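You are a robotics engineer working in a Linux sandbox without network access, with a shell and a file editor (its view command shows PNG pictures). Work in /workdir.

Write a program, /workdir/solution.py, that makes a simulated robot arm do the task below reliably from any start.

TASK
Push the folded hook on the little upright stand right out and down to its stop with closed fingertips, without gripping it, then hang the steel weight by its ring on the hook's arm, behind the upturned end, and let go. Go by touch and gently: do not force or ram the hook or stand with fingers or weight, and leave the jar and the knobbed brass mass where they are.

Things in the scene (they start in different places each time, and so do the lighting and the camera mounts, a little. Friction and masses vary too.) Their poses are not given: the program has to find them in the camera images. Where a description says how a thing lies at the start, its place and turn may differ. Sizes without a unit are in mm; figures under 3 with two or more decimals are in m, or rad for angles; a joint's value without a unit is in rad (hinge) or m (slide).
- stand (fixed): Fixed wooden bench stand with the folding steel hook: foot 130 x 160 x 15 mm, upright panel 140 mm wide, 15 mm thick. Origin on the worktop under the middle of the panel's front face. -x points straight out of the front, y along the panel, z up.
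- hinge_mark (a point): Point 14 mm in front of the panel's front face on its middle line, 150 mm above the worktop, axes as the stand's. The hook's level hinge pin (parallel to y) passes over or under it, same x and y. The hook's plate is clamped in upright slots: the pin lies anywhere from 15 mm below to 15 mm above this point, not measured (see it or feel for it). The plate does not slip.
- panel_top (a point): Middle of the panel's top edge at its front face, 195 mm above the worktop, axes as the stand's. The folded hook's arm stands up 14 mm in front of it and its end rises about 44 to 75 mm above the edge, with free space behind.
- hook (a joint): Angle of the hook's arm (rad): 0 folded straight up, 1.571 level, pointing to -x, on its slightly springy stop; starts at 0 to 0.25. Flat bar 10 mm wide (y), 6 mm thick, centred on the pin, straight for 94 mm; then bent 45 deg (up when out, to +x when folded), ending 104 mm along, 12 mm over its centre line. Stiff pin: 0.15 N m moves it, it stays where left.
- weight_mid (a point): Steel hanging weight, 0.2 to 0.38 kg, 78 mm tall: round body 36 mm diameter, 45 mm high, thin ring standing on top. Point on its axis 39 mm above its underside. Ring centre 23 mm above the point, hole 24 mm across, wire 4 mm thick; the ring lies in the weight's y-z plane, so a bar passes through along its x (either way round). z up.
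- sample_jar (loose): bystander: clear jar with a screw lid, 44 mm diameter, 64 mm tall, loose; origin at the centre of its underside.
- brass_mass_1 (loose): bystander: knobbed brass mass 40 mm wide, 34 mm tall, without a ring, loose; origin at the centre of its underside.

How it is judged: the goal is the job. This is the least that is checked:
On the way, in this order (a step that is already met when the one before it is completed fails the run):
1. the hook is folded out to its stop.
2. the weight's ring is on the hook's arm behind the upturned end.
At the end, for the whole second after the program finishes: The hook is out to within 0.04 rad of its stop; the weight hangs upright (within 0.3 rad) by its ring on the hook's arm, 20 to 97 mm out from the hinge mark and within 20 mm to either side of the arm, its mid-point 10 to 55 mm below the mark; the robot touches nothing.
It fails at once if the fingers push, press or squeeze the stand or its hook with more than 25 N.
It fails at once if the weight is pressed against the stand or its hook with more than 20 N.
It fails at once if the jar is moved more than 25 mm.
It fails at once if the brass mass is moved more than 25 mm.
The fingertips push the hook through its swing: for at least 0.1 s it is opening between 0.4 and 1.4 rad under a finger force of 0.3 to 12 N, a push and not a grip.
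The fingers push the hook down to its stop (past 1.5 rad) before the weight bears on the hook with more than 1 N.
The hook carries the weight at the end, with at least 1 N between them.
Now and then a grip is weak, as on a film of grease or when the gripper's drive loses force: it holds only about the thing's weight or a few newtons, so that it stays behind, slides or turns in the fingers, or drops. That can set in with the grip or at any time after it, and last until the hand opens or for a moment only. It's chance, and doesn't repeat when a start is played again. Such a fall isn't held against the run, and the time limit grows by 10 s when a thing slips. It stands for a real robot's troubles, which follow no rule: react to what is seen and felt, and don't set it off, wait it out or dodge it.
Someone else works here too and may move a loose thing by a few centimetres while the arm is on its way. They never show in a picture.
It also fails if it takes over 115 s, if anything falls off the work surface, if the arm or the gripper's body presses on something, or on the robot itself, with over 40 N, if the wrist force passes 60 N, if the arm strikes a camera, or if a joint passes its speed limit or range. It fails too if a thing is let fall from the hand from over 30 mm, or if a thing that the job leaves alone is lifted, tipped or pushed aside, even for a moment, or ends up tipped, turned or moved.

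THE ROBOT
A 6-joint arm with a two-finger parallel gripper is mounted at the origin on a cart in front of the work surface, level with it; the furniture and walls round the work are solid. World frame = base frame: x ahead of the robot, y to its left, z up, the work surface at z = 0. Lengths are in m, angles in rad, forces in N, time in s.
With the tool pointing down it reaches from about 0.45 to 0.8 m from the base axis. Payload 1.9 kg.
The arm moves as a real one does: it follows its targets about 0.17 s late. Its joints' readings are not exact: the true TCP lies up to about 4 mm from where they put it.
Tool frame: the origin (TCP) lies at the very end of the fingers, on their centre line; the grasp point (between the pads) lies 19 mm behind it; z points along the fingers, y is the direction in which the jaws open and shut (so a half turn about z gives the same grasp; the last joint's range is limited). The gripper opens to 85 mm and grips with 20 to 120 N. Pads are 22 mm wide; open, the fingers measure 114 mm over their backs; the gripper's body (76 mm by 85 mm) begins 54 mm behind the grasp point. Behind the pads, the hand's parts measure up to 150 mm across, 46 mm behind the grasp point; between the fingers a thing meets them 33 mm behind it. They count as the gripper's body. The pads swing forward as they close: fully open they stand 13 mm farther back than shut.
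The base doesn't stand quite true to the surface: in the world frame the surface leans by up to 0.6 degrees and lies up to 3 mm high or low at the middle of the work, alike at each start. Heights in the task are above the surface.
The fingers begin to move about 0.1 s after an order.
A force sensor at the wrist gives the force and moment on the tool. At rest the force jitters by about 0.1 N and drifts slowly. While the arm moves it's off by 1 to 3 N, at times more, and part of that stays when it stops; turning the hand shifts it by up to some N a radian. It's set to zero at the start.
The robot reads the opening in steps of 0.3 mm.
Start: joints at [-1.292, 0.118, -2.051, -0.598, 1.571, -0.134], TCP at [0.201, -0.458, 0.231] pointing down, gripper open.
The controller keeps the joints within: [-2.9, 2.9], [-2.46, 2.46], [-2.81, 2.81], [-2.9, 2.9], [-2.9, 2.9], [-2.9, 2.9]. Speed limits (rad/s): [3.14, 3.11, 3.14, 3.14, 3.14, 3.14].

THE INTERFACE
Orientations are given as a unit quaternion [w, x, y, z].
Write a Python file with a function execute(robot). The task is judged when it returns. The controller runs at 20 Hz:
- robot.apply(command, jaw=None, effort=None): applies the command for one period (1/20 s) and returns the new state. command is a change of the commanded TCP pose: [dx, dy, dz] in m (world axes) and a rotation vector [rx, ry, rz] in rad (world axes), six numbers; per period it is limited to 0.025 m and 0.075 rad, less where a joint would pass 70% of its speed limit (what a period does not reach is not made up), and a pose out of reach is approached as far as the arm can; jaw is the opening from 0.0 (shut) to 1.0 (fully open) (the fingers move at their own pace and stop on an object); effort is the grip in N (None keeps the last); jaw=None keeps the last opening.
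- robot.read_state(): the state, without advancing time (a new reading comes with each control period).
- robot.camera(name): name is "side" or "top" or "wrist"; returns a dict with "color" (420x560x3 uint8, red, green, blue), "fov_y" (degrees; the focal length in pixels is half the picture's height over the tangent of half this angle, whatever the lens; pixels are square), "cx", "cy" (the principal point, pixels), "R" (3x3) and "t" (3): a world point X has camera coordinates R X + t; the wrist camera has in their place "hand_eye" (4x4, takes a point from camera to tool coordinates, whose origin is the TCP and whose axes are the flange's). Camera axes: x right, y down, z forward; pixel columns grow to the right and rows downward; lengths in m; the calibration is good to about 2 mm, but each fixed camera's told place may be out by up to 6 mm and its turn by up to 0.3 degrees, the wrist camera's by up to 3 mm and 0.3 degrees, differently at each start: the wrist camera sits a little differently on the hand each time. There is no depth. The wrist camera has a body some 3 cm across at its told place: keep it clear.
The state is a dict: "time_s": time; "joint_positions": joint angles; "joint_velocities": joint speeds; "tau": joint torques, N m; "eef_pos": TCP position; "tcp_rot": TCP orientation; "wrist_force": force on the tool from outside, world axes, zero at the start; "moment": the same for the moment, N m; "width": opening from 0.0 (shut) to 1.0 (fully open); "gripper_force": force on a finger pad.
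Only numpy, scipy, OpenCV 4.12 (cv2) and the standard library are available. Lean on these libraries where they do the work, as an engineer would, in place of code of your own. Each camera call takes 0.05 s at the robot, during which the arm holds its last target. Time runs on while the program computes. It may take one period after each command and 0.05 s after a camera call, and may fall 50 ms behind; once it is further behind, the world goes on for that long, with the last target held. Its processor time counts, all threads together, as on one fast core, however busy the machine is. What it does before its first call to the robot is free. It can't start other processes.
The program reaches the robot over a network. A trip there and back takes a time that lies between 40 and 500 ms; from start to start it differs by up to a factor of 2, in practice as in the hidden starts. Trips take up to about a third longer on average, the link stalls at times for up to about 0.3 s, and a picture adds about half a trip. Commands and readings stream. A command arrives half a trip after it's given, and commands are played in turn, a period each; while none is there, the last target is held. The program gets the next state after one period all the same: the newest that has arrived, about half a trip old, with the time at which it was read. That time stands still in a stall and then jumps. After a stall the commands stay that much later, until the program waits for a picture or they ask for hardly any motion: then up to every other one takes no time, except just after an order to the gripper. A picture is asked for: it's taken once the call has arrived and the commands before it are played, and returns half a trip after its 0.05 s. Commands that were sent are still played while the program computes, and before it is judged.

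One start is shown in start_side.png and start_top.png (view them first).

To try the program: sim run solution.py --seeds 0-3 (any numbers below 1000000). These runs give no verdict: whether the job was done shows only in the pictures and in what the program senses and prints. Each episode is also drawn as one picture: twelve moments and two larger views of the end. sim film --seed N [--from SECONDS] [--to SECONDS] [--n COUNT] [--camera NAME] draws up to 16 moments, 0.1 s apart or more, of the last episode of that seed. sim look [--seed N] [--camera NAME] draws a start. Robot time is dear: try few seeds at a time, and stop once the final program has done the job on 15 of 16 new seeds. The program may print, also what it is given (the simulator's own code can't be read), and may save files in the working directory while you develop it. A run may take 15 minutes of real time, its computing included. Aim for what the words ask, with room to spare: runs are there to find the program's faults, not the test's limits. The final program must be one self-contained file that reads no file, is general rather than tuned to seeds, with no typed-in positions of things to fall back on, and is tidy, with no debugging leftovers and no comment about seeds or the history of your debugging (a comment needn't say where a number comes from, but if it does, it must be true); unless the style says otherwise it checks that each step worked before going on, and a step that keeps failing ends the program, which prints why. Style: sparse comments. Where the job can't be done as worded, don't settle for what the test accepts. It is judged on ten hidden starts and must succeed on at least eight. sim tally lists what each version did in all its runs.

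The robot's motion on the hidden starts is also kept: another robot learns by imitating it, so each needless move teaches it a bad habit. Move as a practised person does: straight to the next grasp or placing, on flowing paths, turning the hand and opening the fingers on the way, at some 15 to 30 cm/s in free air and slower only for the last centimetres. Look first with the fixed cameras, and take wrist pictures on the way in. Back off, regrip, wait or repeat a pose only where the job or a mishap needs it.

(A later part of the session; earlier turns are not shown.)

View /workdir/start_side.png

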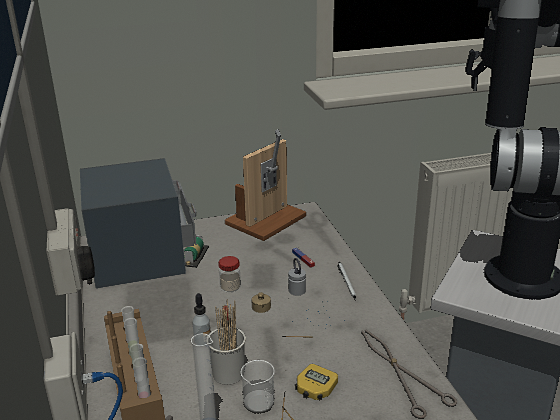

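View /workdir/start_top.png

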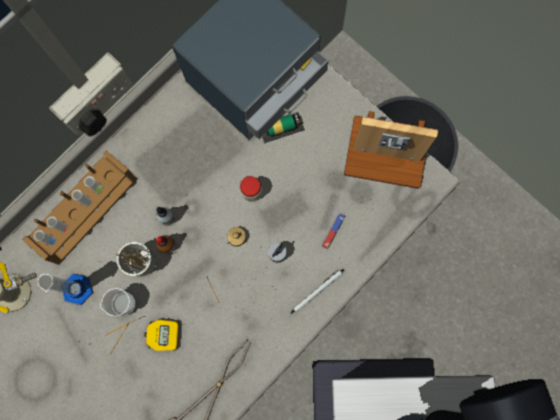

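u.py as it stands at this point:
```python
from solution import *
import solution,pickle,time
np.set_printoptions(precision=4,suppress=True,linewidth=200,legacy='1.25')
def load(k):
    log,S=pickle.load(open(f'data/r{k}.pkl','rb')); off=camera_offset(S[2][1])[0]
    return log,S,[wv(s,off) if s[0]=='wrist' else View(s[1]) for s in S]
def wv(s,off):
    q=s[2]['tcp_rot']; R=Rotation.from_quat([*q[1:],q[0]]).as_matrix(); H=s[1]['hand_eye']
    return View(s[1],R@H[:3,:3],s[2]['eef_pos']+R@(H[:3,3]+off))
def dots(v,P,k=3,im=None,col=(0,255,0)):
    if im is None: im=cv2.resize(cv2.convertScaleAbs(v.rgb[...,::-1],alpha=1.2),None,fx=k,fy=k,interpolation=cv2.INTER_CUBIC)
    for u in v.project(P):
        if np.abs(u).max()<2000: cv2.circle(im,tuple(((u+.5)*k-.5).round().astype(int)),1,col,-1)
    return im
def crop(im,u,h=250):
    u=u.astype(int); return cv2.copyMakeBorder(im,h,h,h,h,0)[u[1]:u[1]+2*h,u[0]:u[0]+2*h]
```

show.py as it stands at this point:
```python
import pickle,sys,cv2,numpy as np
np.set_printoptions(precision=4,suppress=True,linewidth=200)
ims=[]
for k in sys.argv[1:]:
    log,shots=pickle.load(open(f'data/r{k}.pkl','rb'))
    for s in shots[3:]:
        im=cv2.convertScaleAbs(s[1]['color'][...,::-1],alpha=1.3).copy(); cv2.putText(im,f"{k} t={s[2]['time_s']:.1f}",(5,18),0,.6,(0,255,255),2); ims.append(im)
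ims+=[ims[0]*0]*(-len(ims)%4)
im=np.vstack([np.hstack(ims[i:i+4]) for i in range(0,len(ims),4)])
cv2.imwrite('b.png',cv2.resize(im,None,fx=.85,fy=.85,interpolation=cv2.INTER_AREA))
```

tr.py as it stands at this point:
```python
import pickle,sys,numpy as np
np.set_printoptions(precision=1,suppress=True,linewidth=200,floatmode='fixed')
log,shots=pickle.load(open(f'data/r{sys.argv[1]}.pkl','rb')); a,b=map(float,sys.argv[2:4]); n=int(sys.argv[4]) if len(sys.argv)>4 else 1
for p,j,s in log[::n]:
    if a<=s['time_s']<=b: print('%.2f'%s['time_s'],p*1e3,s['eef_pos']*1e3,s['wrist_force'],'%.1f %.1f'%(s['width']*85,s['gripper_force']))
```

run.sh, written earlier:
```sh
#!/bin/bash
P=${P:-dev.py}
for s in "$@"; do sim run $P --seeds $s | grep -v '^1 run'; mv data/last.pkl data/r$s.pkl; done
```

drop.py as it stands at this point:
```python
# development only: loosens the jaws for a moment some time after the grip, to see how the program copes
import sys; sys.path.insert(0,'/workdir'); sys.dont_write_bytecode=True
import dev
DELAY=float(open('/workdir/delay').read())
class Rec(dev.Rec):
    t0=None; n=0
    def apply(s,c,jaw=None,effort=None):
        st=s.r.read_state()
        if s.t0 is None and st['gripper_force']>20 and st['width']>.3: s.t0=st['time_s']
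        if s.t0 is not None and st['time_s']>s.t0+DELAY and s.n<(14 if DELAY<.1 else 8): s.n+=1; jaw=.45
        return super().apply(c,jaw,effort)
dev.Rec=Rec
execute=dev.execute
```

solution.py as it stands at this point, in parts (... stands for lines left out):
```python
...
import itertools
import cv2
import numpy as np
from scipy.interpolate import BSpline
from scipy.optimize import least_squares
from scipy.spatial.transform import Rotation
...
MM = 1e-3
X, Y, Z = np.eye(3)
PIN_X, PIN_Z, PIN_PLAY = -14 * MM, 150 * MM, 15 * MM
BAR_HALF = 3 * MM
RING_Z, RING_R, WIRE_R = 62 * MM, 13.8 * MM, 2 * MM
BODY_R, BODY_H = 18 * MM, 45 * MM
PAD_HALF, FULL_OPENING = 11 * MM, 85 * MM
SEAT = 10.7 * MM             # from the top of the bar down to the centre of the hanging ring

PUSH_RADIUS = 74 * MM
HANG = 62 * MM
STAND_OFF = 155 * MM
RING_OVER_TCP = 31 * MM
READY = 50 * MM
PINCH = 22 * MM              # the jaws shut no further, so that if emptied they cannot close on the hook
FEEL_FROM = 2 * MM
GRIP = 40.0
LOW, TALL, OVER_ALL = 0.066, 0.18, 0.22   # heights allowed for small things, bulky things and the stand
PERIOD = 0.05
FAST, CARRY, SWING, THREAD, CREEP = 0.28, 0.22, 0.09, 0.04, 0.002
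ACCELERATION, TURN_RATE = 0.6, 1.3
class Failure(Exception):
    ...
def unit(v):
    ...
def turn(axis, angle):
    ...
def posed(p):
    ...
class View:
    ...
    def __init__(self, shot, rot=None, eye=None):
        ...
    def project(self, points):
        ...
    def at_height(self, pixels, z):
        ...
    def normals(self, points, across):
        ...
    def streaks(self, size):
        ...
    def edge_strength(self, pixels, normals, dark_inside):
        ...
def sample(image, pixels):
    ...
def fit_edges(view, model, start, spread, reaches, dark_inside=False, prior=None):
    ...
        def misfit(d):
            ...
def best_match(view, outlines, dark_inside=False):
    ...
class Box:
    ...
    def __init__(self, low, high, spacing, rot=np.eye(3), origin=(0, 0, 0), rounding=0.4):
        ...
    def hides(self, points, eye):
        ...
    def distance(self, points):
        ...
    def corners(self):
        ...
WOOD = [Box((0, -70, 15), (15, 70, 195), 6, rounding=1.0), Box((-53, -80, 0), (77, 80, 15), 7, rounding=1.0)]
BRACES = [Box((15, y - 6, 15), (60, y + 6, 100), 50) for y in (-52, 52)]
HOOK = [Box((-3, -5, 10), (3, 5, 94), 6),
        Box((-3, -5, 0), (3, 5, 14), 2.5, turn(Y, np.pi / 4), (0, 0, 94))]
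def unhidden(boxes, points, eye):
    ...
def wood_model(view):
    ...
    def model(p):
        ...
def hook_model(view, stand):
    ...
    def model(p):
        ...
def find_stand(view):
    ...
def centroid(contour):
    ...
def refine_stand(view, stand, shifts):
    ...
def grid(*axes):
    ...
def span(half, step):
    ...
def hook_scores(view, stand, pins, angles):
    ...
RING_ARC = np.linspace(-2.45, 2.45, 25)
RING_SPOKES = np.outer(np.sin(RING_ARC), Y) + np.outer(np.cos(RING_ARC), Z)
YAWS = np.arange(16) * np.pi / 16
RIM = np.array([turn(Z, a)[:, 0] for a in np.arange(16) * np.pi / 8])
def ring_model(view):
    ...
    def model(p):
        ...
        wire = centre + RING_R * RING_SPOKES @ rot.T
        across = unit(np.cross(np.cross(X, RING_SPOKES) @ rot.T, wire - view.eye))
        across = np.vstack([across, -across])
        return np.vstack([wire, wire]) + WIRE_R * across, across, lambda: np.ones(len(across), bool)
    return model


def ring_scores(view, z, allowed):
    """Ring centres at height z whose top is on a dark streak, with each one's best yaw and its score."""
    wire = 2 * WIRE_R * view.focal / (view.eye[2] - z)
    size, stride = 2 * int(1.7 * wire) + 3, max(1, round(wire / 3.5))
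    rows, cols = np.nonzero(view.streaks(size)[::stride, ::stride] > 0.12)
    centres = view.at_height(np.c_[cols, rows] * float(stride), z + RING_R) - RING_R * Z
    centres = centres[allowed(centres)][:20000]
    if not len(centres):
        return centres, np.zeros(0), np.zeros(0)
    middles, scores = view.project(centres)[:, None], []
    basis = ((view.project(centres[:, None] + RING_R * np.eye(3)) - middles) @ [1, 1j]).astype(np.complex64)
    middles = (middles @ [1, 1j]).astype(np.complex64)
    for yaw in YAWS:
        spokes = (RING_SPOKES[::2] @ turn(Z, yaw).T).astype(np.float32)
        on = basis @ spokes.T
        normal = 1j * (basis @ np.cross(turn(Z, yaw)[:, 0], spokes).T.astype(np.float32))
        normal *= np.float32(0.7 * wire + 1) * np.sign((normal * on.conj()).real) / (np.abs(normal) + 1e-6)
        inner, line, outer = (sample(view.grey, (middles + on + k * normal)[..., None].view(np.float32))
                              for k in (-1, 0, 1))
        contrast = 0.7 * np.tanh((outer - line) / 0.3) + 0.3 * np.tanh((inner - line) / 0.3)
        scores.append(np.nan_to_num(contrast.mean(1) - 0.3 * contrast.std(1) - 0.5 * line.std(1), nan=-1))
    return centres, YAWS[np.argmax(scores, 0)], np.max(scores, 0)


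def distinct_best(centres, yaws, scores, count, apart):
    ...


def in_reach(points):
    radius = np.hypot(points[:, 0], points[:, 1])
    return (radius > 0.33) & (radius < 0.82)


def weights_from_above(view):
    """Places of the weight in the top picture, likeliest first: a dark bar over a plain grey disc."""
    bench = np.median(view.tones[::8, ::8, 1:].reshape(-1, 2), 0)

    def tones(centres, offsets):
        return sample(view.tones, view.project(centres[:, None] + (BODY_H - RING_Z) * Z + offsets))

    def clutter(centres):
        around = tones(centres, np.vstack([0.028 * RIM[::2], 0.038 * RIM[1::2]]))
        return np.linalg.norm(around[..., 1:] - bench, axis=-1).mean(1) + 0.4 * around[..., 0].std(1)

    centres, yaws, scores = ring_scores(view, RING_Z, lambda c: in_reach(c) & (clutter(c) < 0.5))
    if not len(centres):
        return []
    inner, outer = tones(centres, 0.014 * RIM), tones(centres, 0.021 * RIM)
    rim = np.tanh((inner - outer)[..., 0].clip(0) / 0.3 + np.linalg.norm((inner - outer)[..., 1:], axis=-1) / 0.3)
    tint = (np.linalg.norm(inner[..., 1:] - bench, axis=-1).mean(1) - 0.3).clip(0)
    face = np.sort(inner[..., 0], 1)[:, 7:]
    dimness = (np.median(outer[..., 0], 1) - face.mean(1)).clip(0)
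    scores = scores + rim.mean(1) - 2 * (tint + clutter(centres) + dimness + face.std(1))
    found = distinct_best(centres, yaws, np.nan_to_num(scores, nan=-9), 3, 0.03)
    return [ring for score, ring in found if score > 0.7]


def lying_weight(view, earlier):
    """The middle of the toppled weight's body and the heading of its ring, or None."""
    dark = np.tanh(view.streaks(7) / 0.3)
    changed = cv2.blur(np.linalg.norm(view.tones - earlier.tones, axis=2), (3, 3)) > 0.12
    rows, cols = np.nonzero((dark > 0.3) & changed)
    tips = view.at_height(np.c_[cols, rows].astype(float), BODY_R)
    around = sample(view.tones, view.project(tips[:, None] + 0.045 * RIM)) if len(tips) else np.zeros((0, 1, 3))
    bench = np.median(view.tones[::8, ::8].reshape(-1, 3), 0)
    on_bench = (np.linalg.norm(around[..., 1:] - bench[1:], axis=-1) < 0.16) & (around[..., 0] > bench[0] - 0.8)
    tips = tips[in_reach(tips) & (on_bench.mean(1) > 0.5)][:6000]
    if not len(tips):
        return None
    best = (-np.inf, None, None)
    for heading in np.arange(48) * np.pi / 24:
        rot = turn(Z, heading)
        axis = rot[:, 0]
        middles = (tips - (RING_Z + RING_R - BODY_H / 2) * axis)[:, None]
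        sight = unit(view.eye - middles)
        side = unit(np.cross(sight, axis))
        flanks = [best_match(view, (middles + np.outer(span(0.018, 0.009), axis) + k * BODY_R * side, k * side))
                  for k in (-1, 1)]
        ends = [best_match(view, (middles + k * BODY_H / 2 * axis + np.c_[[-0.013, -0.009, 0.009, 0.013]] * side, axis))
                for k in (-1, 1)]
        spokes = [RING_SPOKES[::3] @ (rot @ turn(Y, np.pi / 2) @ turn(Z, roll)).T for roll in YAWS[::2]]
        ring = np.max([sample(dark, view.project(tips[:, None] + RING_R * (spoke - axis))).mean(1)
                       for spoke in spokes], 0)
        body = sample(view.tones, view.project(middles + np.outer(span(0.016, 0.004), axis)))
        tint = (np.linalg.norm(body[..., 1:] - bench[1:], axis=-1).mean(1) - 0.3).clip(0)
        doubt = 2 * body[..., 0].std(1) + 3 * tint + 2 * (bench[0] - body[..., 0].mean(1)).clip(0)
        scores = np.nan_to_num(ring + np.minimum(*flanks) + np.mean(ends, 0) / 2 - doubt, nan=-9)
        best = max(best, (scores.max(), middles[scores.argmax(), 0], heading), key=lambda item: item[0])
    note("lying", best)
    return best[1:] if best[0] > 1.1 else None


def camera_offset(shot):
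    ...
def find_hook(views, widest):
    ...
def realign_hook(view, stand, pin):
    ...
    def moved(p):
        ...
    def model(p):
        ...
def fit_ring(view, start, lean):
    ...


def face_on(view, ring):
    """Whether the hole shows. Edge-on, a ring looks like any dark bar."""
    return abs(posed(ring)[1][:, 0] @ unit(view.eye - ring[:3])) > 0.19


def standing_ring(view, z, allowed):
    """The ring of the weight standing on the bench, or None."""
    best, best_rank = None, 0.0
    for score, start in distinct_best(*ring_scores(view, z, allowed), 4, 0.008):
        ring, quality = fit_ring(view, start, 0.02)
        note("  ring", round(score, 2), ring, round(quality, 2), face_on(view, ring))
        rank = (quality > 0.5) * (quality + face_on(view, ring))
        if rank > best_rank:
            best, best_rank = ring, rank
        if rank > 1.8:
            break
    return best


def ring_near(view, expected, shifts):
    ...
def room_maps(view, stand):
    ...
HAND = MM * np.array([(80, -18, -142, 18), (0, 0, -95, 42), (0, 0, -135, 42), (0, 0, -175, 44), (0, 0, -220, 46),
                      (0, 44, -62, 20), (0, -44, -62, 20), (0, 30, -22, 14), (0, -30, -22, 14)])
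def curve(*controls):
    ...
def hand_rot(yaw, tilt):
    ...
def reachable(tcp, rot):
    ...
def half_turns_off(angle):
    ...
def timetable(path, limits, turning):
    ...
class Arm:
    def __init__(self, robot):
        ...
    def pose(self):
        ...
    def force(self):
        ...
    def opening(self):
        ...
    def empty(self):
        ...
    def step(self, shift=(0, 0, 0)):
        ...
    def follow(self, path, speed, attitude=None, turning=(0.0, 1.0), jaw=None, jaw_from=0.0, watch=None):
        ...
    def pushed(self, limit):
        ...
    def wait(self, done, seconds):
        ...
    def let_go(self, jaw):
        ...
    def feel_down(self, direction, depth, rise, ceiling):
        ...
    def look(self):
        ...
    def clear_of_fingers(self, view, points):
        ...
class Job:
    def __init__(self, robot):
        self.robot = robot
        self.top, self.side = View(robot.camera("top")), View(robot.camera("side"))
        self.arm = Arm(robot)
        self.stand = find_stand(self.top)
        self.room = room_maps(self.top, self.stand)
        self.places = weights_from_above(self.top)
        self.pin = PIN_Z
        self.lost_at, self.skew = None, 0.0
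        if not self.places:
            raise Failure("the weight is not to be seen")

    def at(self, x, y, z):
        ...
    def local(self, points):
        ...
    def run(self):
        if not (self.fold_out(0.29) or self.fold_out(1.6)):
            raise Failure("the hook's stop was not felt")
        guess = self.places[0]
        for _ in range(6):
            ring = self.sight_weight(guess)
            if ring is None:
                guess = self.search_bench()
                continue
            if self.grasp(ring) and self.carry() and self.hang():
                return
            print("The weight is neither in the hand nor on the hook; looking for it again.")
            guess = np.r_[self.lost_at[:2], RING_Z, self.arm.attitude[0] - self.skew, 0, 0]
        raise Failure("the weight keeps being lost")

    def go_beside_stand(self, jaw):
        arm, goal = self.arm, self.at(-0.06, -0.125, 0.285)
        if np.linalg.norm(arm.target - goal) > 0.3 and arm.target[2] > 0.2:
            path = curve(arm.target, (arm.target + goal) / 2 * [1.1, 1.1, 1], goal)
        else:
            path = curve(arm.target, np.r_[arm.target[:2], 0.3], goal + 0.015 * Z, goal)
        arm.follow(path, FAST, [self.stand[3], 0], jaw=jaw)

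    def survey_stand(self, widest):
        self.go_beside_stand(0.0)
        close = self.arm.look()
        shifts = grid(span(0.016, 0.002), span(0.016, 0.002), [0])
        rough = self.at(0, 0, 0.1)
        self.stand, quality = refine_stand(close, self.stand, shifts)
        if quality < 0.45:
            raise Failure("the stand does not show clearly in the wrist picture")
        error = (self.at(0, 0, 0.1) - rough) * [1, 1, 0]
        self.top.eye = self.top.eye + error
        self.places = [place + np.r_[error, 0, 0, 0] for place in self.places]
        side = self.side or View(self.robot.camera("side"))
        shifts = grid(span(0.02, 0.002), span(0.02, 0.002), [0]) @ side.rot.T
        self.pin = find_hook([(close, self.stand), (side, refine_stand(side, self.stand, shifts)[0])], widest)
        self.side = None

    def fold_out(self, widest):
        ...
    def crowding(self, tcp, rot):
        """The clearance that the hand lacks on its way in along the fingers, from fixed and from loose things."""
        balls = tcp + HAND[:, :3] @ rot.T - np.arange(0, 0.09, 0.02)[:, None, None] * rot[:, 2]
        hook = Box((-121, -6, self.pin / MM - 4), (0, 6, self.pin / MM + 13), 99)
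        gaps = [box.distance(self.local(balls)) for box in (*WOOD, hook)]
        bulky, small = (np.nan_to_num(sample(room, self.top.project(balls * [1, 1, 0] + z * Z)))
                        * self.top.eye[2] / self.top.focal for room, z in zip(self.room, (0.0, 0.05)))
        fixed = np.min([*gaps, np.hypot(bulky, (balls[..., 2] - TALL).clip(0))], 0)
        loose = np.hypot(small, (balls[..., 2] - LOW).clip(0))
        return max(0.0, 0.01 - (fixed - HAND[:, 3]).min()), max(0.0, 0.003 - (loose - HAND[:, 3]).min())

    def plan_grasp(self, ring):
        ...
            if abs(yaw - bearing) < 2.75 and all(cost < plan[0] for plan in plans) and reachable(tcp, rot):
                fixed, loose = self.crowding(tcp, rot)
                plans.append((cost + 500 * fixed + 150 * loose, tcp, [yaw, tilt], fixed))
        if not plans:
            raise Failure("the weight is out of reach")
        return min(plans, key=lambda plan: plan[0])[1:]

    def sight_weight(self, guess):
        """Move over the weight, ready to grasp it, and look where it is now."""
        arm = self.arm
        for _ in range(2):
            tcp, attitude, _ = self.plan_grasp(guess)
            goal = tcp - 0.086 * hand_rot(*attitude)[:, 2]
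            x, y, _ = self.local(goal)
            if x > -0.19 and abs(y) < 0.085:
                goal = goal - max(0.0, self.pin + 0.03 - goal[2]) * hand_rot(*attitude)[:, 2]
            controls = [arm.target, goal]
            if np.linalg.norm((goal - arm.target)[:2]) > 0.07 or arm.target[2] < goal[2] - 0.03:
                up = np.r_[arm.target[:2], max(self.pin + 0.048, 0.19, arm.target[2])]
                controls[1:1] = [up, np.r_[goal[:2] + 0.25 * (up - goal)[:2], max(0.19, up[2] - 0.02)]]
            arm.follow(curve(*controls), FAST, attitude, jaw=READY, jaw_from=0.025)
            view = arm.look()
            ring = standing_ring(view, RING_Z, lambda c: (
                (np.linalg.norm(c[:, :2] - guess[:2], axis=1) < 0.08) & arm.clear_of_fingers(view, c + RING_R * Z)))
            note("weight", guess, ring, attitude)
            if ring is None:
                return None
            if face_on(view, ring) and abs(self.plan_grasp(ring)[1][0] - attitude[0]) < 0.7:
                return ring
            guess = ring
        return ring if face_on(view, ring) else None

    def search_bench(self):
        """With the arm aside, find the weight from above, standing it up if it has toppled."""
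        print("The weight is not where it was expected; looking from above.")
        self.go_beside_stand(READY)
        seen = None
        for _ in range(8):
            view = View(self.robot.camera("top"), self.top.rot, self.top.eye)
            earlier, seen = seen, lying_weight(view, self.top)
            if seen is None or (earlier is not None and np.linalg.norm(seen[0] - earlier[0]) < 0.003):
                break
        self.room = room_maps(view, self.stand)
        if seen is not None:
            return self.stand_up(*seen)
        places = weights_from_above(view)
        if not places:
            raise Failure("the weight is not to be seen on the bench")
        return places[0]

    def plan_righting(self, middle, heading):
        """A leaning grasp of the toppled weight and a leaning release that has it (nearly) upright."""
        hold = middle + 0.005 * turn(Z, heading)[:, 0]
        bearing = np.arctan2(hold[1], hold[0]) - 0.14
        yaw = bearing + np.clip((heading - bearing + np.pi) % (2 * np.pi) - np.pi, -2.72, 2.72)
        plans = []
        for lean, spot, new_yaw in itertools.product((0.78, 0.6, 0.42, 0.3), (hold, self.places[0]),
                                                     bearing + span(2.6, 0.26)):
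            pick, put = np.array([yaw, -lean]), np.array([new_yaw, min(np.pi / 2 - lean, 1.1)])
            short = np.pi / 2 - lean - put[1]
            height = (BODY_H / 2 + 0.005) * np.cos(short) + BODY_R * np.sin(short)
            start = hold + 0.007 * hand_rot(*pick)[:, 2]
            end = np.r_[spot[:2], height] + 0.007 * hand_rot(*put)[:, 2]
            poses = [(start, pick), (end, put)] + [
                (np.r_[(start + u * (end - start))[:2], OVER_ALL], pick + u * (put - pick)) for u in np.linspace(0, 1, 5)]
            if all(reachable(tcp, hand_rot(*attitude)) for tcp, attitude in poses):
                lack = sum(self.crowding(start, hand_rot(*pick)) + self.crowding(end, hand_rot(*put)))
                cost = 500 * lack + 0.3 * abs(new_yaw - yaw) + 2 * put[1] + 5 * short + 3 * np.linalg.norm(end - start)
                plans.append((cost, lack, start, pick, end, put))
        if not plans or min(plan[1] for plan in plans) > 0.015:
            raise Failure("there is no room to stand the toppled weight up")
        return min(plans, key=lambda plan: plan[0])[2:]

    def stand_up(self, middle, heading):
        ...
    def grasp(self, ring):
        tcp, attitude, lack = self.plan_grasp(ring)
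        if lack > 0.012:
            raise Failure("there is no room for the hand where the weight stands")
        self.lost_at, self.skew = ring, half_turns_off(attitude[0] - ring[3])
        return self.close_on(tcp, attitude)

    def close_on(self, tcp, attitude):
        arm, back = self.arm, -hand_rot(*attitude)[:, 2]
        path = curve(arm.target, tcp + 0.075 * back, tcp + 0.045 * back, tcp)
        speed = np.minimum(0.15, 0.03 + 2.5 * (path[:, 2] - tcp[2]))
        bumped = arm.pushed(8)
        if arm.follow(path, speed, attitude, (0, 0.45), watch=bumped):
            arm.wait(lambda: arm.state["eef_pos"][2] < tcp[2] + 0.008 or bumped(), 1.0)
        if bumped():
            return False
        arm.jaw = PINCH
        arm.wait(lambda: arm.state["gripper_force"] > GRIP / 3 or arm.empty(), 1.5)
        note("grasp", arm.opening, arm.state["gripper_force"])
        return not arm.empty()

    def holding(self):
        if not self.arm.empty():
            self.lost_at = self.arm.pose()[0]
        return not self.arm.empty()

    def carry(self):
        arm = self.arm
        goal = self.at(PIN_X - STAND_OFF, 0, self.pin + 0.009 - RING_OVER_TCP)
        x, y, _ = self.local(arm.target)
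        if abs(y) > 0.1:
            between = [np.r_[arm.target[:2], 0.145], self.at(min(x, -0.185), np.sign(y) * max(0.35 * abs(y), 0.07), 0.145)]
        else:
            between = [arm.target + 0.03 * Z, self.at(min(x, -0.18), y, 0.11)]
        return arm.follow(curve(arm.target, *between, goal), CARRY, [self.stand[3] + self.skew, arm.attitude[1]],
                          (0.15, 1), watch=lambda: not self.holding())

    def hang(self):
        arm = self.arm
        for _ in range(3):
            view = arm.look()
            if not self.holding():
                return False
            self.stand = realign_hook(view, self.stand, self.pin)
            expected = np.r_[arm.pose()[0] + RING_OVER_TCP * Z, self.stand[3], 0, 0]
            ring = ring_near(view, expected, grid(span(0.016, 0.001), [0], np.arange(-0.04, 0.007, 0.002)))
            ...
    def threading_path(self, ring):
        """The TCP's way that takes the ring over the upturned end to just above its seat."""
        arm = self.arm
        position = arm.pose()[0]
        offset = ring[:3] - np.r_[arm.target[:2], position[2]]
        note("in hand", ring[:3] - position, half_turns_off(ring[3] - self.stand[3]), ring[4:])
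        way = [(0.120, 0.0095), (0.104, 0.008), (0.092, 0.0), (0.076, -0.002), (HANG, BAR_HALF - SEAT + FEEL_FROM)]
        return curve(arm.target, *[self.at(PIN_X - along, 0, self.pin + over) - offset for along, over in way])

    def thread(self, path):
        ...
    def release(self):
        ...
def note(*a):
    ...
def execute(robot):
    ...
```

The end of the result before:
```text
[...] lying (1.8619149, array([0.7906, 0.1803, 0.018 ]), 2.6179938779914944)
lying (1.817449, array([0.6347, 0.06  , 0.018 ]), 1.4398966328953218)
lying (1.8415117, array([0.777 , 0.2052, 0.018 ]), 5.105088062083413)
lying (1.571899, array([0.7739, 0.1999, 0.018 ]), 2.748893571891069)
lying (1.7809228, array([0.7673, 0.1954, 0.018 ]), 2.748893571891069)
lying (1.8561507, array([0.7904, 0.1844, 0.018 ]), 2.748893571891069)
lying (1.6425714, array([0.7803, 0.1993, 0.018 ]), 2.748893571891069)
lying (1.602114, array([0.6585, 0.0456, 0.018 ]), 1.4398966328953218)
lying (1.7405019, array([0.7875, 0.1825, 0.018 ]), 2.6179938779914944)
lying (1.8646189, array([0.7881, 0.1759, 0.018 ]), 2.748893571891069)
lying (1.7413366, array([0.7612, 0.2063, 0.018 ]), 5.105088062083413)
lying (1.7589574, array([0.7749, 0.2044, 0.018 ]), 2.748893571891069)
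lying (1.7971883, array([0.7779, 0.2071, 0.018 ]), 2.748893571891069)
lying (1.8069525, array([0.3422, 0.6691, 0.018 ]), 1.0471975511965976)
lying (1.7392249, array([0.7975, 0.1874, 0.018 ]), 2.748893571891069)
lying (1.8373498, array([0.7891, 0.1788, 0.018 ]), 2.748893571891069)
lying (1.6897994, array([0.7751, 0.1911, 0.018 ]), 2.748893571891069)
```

```bash
cd /workdir; python3 - <<'E'
s=open('solution.py').read()
def rep(a,b):
    global s
    assert s.count(a)==1,(a,s.count(a)); s=s.replace(a,b)
rep('''    dark = np.tanh(view.streaks(7) / 0.3)
    changed = cv2.blur(np.linalg.norm(view.tones - earlier.tones, axis=2), (3, 3)) > 0.12
    rows, cols = np.nonzero((dark > 0.3) & changed)
''','''    dark = np.tanh((view.streaks(7) - cv2.dilate(earlier.streaks(7), None)).clip(0) / 0.3)
    rows, cols = np.nonzero(dark > 0.25)
''')
rep('''    """The middle of the toppled weight's body and the heading of its ring, or None."""''','''    """The middle of the toppled weight's body and the heading of its ring (a new dark streak), or None."""''')
open('solution.py','w').write(s)
E
python3 - <<'E'
from u import *
log,S,V=load(25); t=time.time(); print(lying_weight(V[-1],V[0]),time.time()-t)
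E
F='^seed.*(ran|stop)|peaks|hung|seat|Stop|The |lying|righting|down|weight \[|grasp|Error|line'; echo 1.2 > delay; P=drop.py ./run.sh 25 | grep -E "$F";  echo 0 > delay; P=drop.py ./run.sh 26 | grep -E "$F"; echo 3.0 > delay; P=drop.py ./run.sh 27 | grep -E "$F"
```

```text
lying (1.5429772, array([0.3619, 0.3096, 0.018 ]), 3.272492347489368)
(array([0.3619, 0.3096, 0.018 ]), 3.272492347489368) 0.5053861141204834
seed 25: ran (29.18 s, 1.05 s of it while the program computed)
  peaks (forces smoothed over 0.04 s; joint_speed as a share of its limit): {'wrist_N': 10.24, 'joint_speed': 0.38}
    15.0 weight [0.5485 0.2958 0.062  0.     0.     0.    ] [ 0.5462  0.2969  0.0608 -0.0354  0.0001  0.004 ] [-3.469446951953614e-17, 0]
    16.9 grasp 0.03349736533957846 39.433206300018355
    The weight is neither in the hand nor on the hook; looking for it again.
    22.2 weight [ 0.4041  0.0969  0.062  -0.0487  0.      0.    ] [ 0.4586  0.1298  0.0626  1.0476 -0.0003 -0.0254] [-0.048727786976579236, 0]
    24.7 weight [ 0.4586  0.1298  0.0626  1.0476 -0.0003 -0.0254] None [1.047578124590011, 0]
    The weight is not where it was expected; looking from above.
    27.5 lying (0.8449256, array([0.3147, 0.1408, 0.018 ]), 5.105088062083413)
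    Stopped: the weight is not to be seen on the bench
seed 26: ran (37.37 s, 0.43 s of it while the program computed)
  peaks (forces smoothed over 0.04 s; joint_speed as a share of its limit): {'wrist_N': 10.44, 'joint_speed': 0.33}
    15.0 weight [0.475  0.3129 0.062  0.7854 0.     0.    ] [ 0.4713  0.3132  0.0609  0.7182 -0.0002 -0.005 ] [0.7853981633974485, 0]
    17.1 grasp 0.03349736533957846 39.037009708117694
    The weight is neither in the hand nor on the hook; looking for it again.
    21.5 weight [0.4495 0.2676 0.062  0.2591 0.     0.    ] [ 0.471   0.3137  0.0598  0.7202 -0.0002 -0.0008] [0.259067393055745, 0]
    23.4 weight [ 0.471   0.3137  0.0598  0.7202 -0.0002 -0.0008] [ 0.4709  0.3128  0.06    0.717  -0.0003 -0.0076] [0.7201908465885432, 0]
    25.5 grasp 0.03376112412177986 39.542144229635596
    33.1 seat 0.11735592312748347 0.11659008653101663
    35.8 hung [-0.0617  0.0007 -0.0074]
    The weight hangs on the hook.
seed 27: ran (36.19 s, 3.12 s of it while the program computed)
  peaks (forces smoothed over 0.04 s; joint_speed as a share of its limit): {'wrist_N': 10.73, 'joint_speed': 0.6}; upsets: ['weight was moved 32 mm at 13.0 s']
    14.7 weight [0.3823 0.4291 0.062  2.1598 0.     0.    ] [ 0.3546  0.4487  0.0612  2.0932  0.0003 -0.0008] [-0.9817477042468105, 0]
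    16.9 grasp 0.03349736533957846 39.50089656631462
    24.2 hung None
    The weight is neither in the hand nor on the hook; looking for it again.
    26.3 weight [ 0.4435  0.0703  0.062  -0.0734  0.      0.    ] [ 0.4267  0.0758  0.0622 -0.0781  0.0001  0.0201] [0.22661627929201283, 0.26]
    28.0 weight [ 0.4267  0.0758  0.0622 -0.0781  0.0001  0.0201] [ 0.4266  0.0732  0.0616 -0.0816  0.0002 -0.0025] [0.07192066480597754, 0.26]
    The weight is not where it was expected; looking from above.
    30.9 lying (1.247995, array([ 0.3616, -0.1949,  0.018 ]), 6.021385919380436)
    32.2 lying (1.1669359, array([ 0.3658, -0.1991,  0.018 ]), 6.021385919380436)
    33.4 lying (1.1813992, array([ 0.3413, -0.1857,  0.018 ]), 1.9634954084936205)
    34.6 lying (1.1752082, array([ 0.3413, -0.1857,  0.018 ]), 1.9634954084936205)
    The weight has toppled; standing it up.
    Stopped: there is no room to stand the toppled weight up
```

```bash
cd /workdir; python3 show.py 25 27; python3 tr.py 27 19.5 23 2
```

View /workdir/b.png

```text
19.56 [423.7  71.9 138.2] [387.3 132.3 141.7] [-1.4  1.0 -1.8] 33.5 39.7
19.64 [423.7  71.9 138.2] [394.4 116.2 139.8] [-1.6 -0.1 -3.0] 33.5 39.7
19.83 [423.7  71.9 138.2] [411.0  87.1 137.8] [-0.1  0.3 -3.4] 33.5 39.7
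19.90 [423.7  71.9 138.2] [414.8  80.9 137.4] [-0.3  0.5 -3.7] 33.5 39.7
20.00 [423.7  71.9 138.2] [419.2  75.5 137.7] [ 0.0  0.1 -3.3] 33.5 39.7
20.10 [423.7  71.9 138.2] [421.5  73.2 138.1] [-0.4  0.4 -3.3] 33.5 39.7
20.85 [426.6  71.7 138.8] [424.1  71.8 139.2] [-0.8  0.4  0.1] 38.2 0.0
20.97 [435.4  71.0 140.3] [424.1  71.7 139.2] [-0.6  0.3  0.1] 38.2 0.0
21.07 [446.0  70.2 142.0] [424.1  71.7 139.0] [-0.8  0.5  0.1] 38.2 0.0
21.17 [453.9  69.6 143.0] [424.1  71.7 139.0] [-0.7  0.2  0.1] 38.2 0.0
21.27 [459.8  69.2 143.6] [424.2  71.7 139.0] [-1.0  0.4  0.3] 38.2 0.0
21.36 [464.2  68.8 143.6] [426.7  71.7 140.0] [-1.0 -0.2  0.4] 38.2 0.0
21.46 [468.1  68.6 143.2] [432.8  71.2 141.2] [-1.6  1.3 -0.3] 38.2 0.0
21.52 [472.0  68.3 142.2] [438.8  70.7 142.0] [-0.0  0.7  0.1] 35.9 0.0
21.67 [475.7  68.0 140.7] [451.1  69.6 143.5] [0.1 1.3 0.1] 22.2 0.0
21.77 [475.7  68.0 141.7] [457.4  69.1 143.9] [0.4 0.8 0.1] 21.9 0.0
21.87 [475.7  68.0 141.7] [462.2  68.8 144.1] [ 0.2  0.3 -0.3] 21.9 0.0
21.98 [475.7  68.0 141.7] [466.8  68.5 143.8] [-0.8  0.1 -0.1] 21.9 0.0
22.07 [475.7  68.0 141.7] [470.7  68.2 143.0] [-0.5  0.5 -0.0] 21.9 0.0
22.18 [475.7  68.0 141.7] [473.9  67.9 141.9] [-0.0  0.7  0.0] 24.5 0.0
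22.23 [475.7  68.0 141.7] [474.7  67.9 141.8] [-0.2  0.5 -0.0] 31.7 0.0
22.33 [475.7  68.0 141.7] [475.5  67.8 142.0] [-0.2  0.3  0.3] 47.5 0.0
22.43 [475.7  68.0 144.7] [475.6  67.8 142.2] [-0.2  0.3  0.1] 50.1 0.0
22.57 [475.7  67.9 153.7] [475.7  67.8 142.2] [-0.4  0.3 -0.0] 50.1 0.0
22.61 [475.8  67.8 167.9] [475.7  67.8 142.2] [-0.1  0.4  0.0] 50.1 0.0
22.71 [475.8  67.7 181.1] [475.7  67.8 142.2] [-0.3  0.5  0.1] 50.1 0.0
22.85 [475.8  67.6 188.5] [475.7  67.8 142.2] [-0.2  0.4  0.0] 50.1 0.0
22.98 [475.8  67.6 190.0] [475.0  67.9 141.8] [-0.7  0.7 -0.8] 50.1 0.0
```

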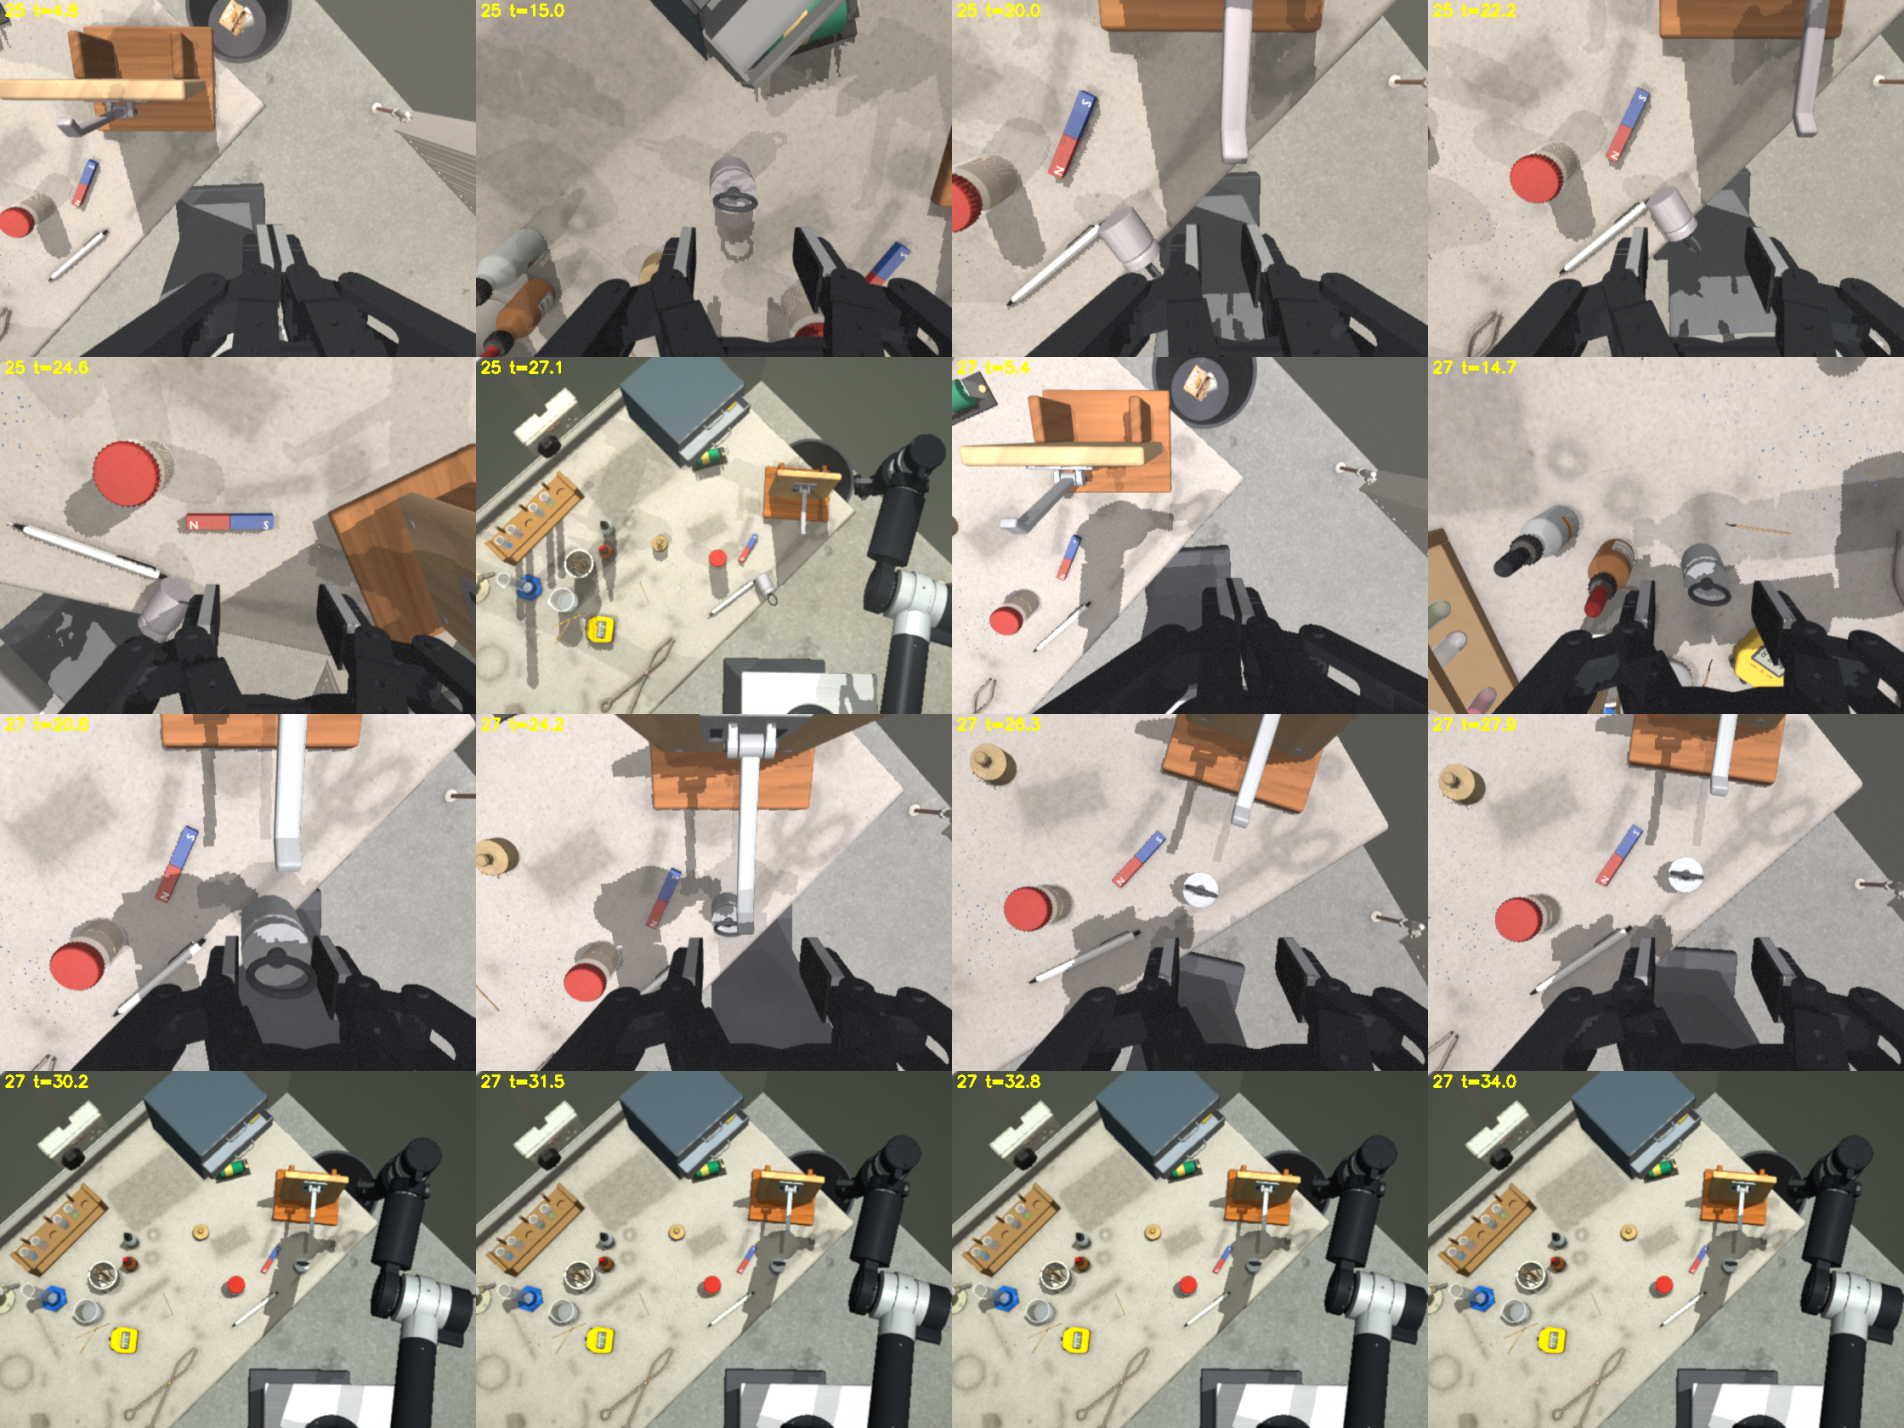

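```bash
cd /workdir; python3 - <<'E'
s=open('solution.py').read()
def rep(a,b):
    global s
    assert s.count(a)==1,(a,s.count(a)); s=s.replace(a,b)
def between(a,b,new):
    global s
    i=s.index(a); j=s.index(b,i); s=s[:i]+new+s[j:]
rep("def lying_weight(view, earlier):","def lying_weight(view, earlier, allowed):")
between("    around = sample(view.tones, view.project(tips","    best = (-np.inf",'''    tips = tips[allowed(tips)][:6000]
    if not len(tips):
        return None
    around = np.median(sample(view.tones, view.project(tips[:, None] + 0.04 * RIM)), 1)
''')
rep("body[..., 1:] - bench[1:], axis=-1)","body[..., 1:] - around[:, None, 1:], axis=-1)")
rep("2 * (bench[0] - body[..., 0].mean(1)).clip(0)","2 * (around[:, 0] - 0.2 - body[..., 0].mean(1)).clip(0)")
rep("def weights_from_above(view):","def weights_from_above(view, allowed=in_reach):")
rep("lambda c: in_reach(c) & (clutter","lambda c: allowed(c) & (clutter")
rep("rank = (quality > 0.5) * (quality + face_on(view, ring))","rank = (quality > (0.5 if face_on(view, ring) else 0.62)) * (quality + face_on(view, ring))")
rep('''        seen = None
''','''
        def allowed(points):
            return (np.linalg.norm(points - self.guess[:3], axis=1) < 0.35) & (self.local(points)[:, 1] > -0.08)

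        seen = None
''')
rep("lying_weight(view, self.top)","lying_weight(view, self.top, allowed)")
rep('''        places = weights_from_above(view)
''','''        places = weights_from_above(view, allowed)
''')
between('        guess = self.places[0]\n','    def go_beside','''        for _ in range(6):
            ring = self.sight_weight()
            if ring is None:
                self.guess = self.search_bench()
            elif self.grasp(ring) and self.carry() and self.hang():
                return
            else:
                print("The weight is neither in the hand nor on the hook; looking for it again.")
        raise Failure("the weight keeps being lost")

''')
rep('''        self.places = weights_from_above(self.top)
        self.pin = PIN_Z
        self.lost_at, self.skew = None, 0.0
        if not self.places:
            raise Failure("the weight is not to be seen")
''','''        places = weights_from_above(self.top)
        if not places:
            raise Failure("the weight is not to be seen")
        self.guess = self.first_place = places[0]
        self.pin, self.skew = PIN_Z, 0.0
''')
rep("self.places = [place + np.r_[error, 0, 0, 0] for place in self.places]","self.guess = self.first_place = self.guess + np.r_[error, 0, 0, 0]")
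rep("(hold, self.places[0])","(hold, self.first_place)")
between('    def sight_weight','    def search_bench','''    def sight_weight(self):
        """Move over the weight, turned to grasp it, and look where it is now. Gives its ring, or None."""
        arm = self.arm
        for _ in range(2):
            yaw = self.plan_grasp(self.guess)[1][0]
            x, y, z = self.local(self.guess[:3] + 0.055 * Z)
            goal = self.at(x, max(y, 0.035), self.pin + 0.03) if x > -0.19 and abs(y) < 0.085 else self.at(x, y, z)
            controls = [arm.target, goal]
            if np.linalg.norm((goal - arm.target)[:2]) > 0.07 or arm.target[2] < goal[2] - 0.03:
                up = np.r_[arm.target[:2], max(self.pin + 0.048, 0.19, arm.target[2])]
                controls[1:1] = [up, np.r_[goal[:2] + 0.25 * (up - goal)[:2], max(0.19, up[2] - 0.02)]]
            arm.follow(curve(*controls), FAST, [yaw, 0], jaw=READY, jaw_from=0.025)
            view = arm.look()
            ring = standing_ring(view, lambda c: (np.linalg.norm((c - self.guess[:3])[:, :2], axis=1) < 0.08)
                                 & arm.clear_of_fingers(view, c + RING_R * Z))
            note("weight", self.guess, ring, yaw)
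            if ring is None:
                return None
            self.guess = ring
            if face_on(view, ring) and abs(self.plan_grasp(ring)[1][0] - yaw) < 0.8:
                return ring
        return None

''')
rep("def standing_ring(view, z, allowed):","def standing_ring(view, allowed):")
rep("distinct_best(*ring_scores(view, z, allowed), 4","distinct_best(*ring_scores(view, allowed), 4")
rep("def ring_scores(view, z, allowed):","def ring_scores(view, allowed):")
rep("Ring centres at height z whose","Centres of standing rings whose")
rep("(view.eye[2] - z)\n","(view.eye[2] - RING_Z)\n")
rep("float(stride), z + RING_R)","float(stride), RING_Z + RING_R)")
rep("ring_scores(view, RING_Z, lambda","ring_scores(view, lambda")
rep("self.lost_at, self.skew = ring, half","self.skew = half")
rep("path = curve(arm.target, tcp + 0.075 * back, tcp","path = curve(arm.target, tcp + max(0.06, (arm.target - tcp) @ back - 0.012) * back, tcp")
rep("arm.follow(path, speed, attitude, (0, 0.45)","arm.follow(path, speed, attitude, (0, 0.4)")
rep("np.arange(0, 0.09, 0.02)","np.arange(0, 0.13, 0.02)")
between('    def holding','    def hang','''    def holding(self):
        """Whether the weight is still in the hand; notes where it would land."""
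        if self.arm.opening > 2 * RING_R + 3 * MM:
            position, rot = self.arm.pose()
            self.guess = np.r_[position[:2], RING_Z, np.arctan2(rot[1, 0], rot[0, 0]) - self.skew, 0, 0]
        return not self.arm.empty()

    def carry(self):
        """Bring the weight to the front of the hook, a little to the side that it comes from."""
        arm = self.arm
        x, y, _ = self.local(arm.target)
        goal = self.at(PIN_X - STAND_OFF, np.clip(y, -0.028, 0.028), self.pin + 0.009 - RING_OVER_TCP)
        if abs(y) > 0.1:
            via = [np.r_[arm.target[:2], 0.145], self.at(min(x, -0.175), np.sign(y) * max(0.4 * abs(y), 0.09), 0.145)]
        else:
            via = [arm.target + 0.03 * Z, self.at(min(x, -0.17), y, 0.1)]
        return arm.follow(curve(arm.target, *via, goal), CARRY, [self.stand[3] + self.skew, arm.attitude[1]],
                          (0.15, 1), watch=lambda: not self.holding())

''')
rep("STAND_OFF = 155","STAND_OFF = 150")
rep("way = [(0.120, 0.0095), (0.104","way = [(0.132, 0.0095), (0.118, 0.0095), (0.104")
open('solution.py','w').write(s)
E
sed -i 's/(14 if DELAY<.1 else 8)/(12 if DELAY<.1 else 4)/' drop.py
python3 - <<'E'
from u import *
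for k,g in ((25,[.4,.1,.06]),(27,[.42,.07,.06])):
  log,S,V=load(k); al=lambda p:(np.linalg.norm(p-g,axis=1)<.35)&(p[:,1]>-.01); t=time.time(); print(lying_weight(V[-1],V[0],al),time.time()-t,weights_from_above(V[-1],al))
E
cat > F <<'E'
^seed.*(ran|stop)|peaks|hung|seat|Stop|The |lying|righting|down|weight \[|grasp|Error|line|realign|in hand
E
echo 1.2 > delay; P=drop.py ./run.sh 25 | grep -Ef F;  echo 3.3 > delay; P=drop.py ./run.sh 27 | grep -Ef F
```

```text
lying (1.2715703, array([0.3498, 0.1097, 0.018 ]), 3.665191429188092)
(array([0.3498, 0.1097, 0.018 ]), 3.665191429188092) 0.11837553977966309 []
lying (1.1609746, array([0.4378, 0.1074, 0.018 ]), 4.71238898038469)
(array([0.4378, 0.1074, 0.018 ]), 4.71238898038469) 0.26036739349365234 [array([0.4324, 0.073 , 0.062 , 0.    , 0.    , 0.    ])]
seed 25: ran (59.63 s, 1.06 s of it while the program computed)
  peaks (forces smoothed over 0.04 s; joint_speed as a share of its limit): {'wrist_N': 13.17, 'joint_speed': 0.69}
    14.4 weight [0.5485 0.2957 0.062  0.     0.     0.    ] [ 0.5462  0.2968  0.0608 -0.0355  0.0001  0.0027] 2.0816681711721685e-17
    16.4 grasp 0.03349736533957846 38.99070150393527
    The weight is neither in the hand nor on the hook; looking for it again.
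    20.7 weight [ 0.4206  0.1435  0.062  -0.0421  0.      0.    ] None -0.04206894726112662
    The weight is not where it was expected; looking from above.
    23.4 lying (1.2298846, array([0.3578, 0.218 , 0.018 ]), 1.9634954084936205)
    24.1 lying (1.2217349, array([0.3578, 0.218 , 0.018 ]), 1.9634954084936205)
    The weight has toppled; standing it up.
    24.2 righting [0.3577 0.2181 0.013 ] [ 1.9635 -0.78  ] [0.3551 0.2276 0.0226] [1.7191 0.7908]
    30.0 grasp 0.034024882903981264 41.43774044052407
    37.1 down 0.022950486788826434 0.02257704406559713
    42.6 weight [ 0.3559  0.2226  0.062  -0.0489  0.      0.    ] [ 0.3549  0.2248  0.0593  2.3298  0.0001 -0.0079] -0.048861609976886135
    45.8 grasp 0.03376112412177986 41.57734030857682
    48.7 realign [-0.001  -0.0008] 0.7289614081382751
    48.7 in hand [-0.0008  0.0001  0.0267] 0.18670636339861724 [-0.0026  0.0536]
    55.7 seat 0.0932329159756484 0.09760397755984805
    58.1 hung [-0.0608  0.0004 -0.0085]
    The weight hangs on the hook.
seed 27: ran (47.78 s, 0.43 s of it while the program computed)
  peaks (forces smoothed over 0.04 s; joint_speed as a share of its limit): {'wrist_N': 10.3, 'joint_speed': 0.67}; upsets: ['weight was moved 32 mm at 13.1 s']
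    14.7 weight [0.3823 0.4291 0.062  2.1598 0.     0.    ] [ 0.3546  0.4486  0.0614  2.0898  0.0002 -0.0018] -0.9817477042468105
    16.9 grasp 0.03349736533957846 39.11883124134904
    20.6 realign [-0.0004 -0.0002] 0.6903186440467834
    20.7 in hand [0.0011 0.0001 0.0313] 0.004604119198361012 [0.0099 0.0088]
    24.1 hung None
    The weight is neither in the hand nor on the hook; looking for it again.
    25.8 weight [ 0.4381  0.088   0.062  -0.0722  0.      0.    ] [ 0.4363  0.0988  0.0577 -0.083   0.0002 -0.0037] -0.07224263326458033
    28.7 grasp 0.033233606557377046 39.79378360323608
    30.8 realign [ 0.0005 -0.0002] 0.9020323157310486
    30.8 in hand [-0.0048  0.      0.0253] -0.0028270625545503414 [ 0.0142 -0.0059]
    The ring did not go on; backing off.
    37.0 realign [ 0.001  -0.0005] 0.7027246356010437
    37.0 in hand [-0.0047 -0.      0.0254] 0.00500061915261818 [ 0.0161 -0.0098]
    43.7 seat 0.12830060585821962 0.1267644657147968
    46.3 hung [-0.0615  0.0011 -0.0093]
    The weight hangs on the hook.
```

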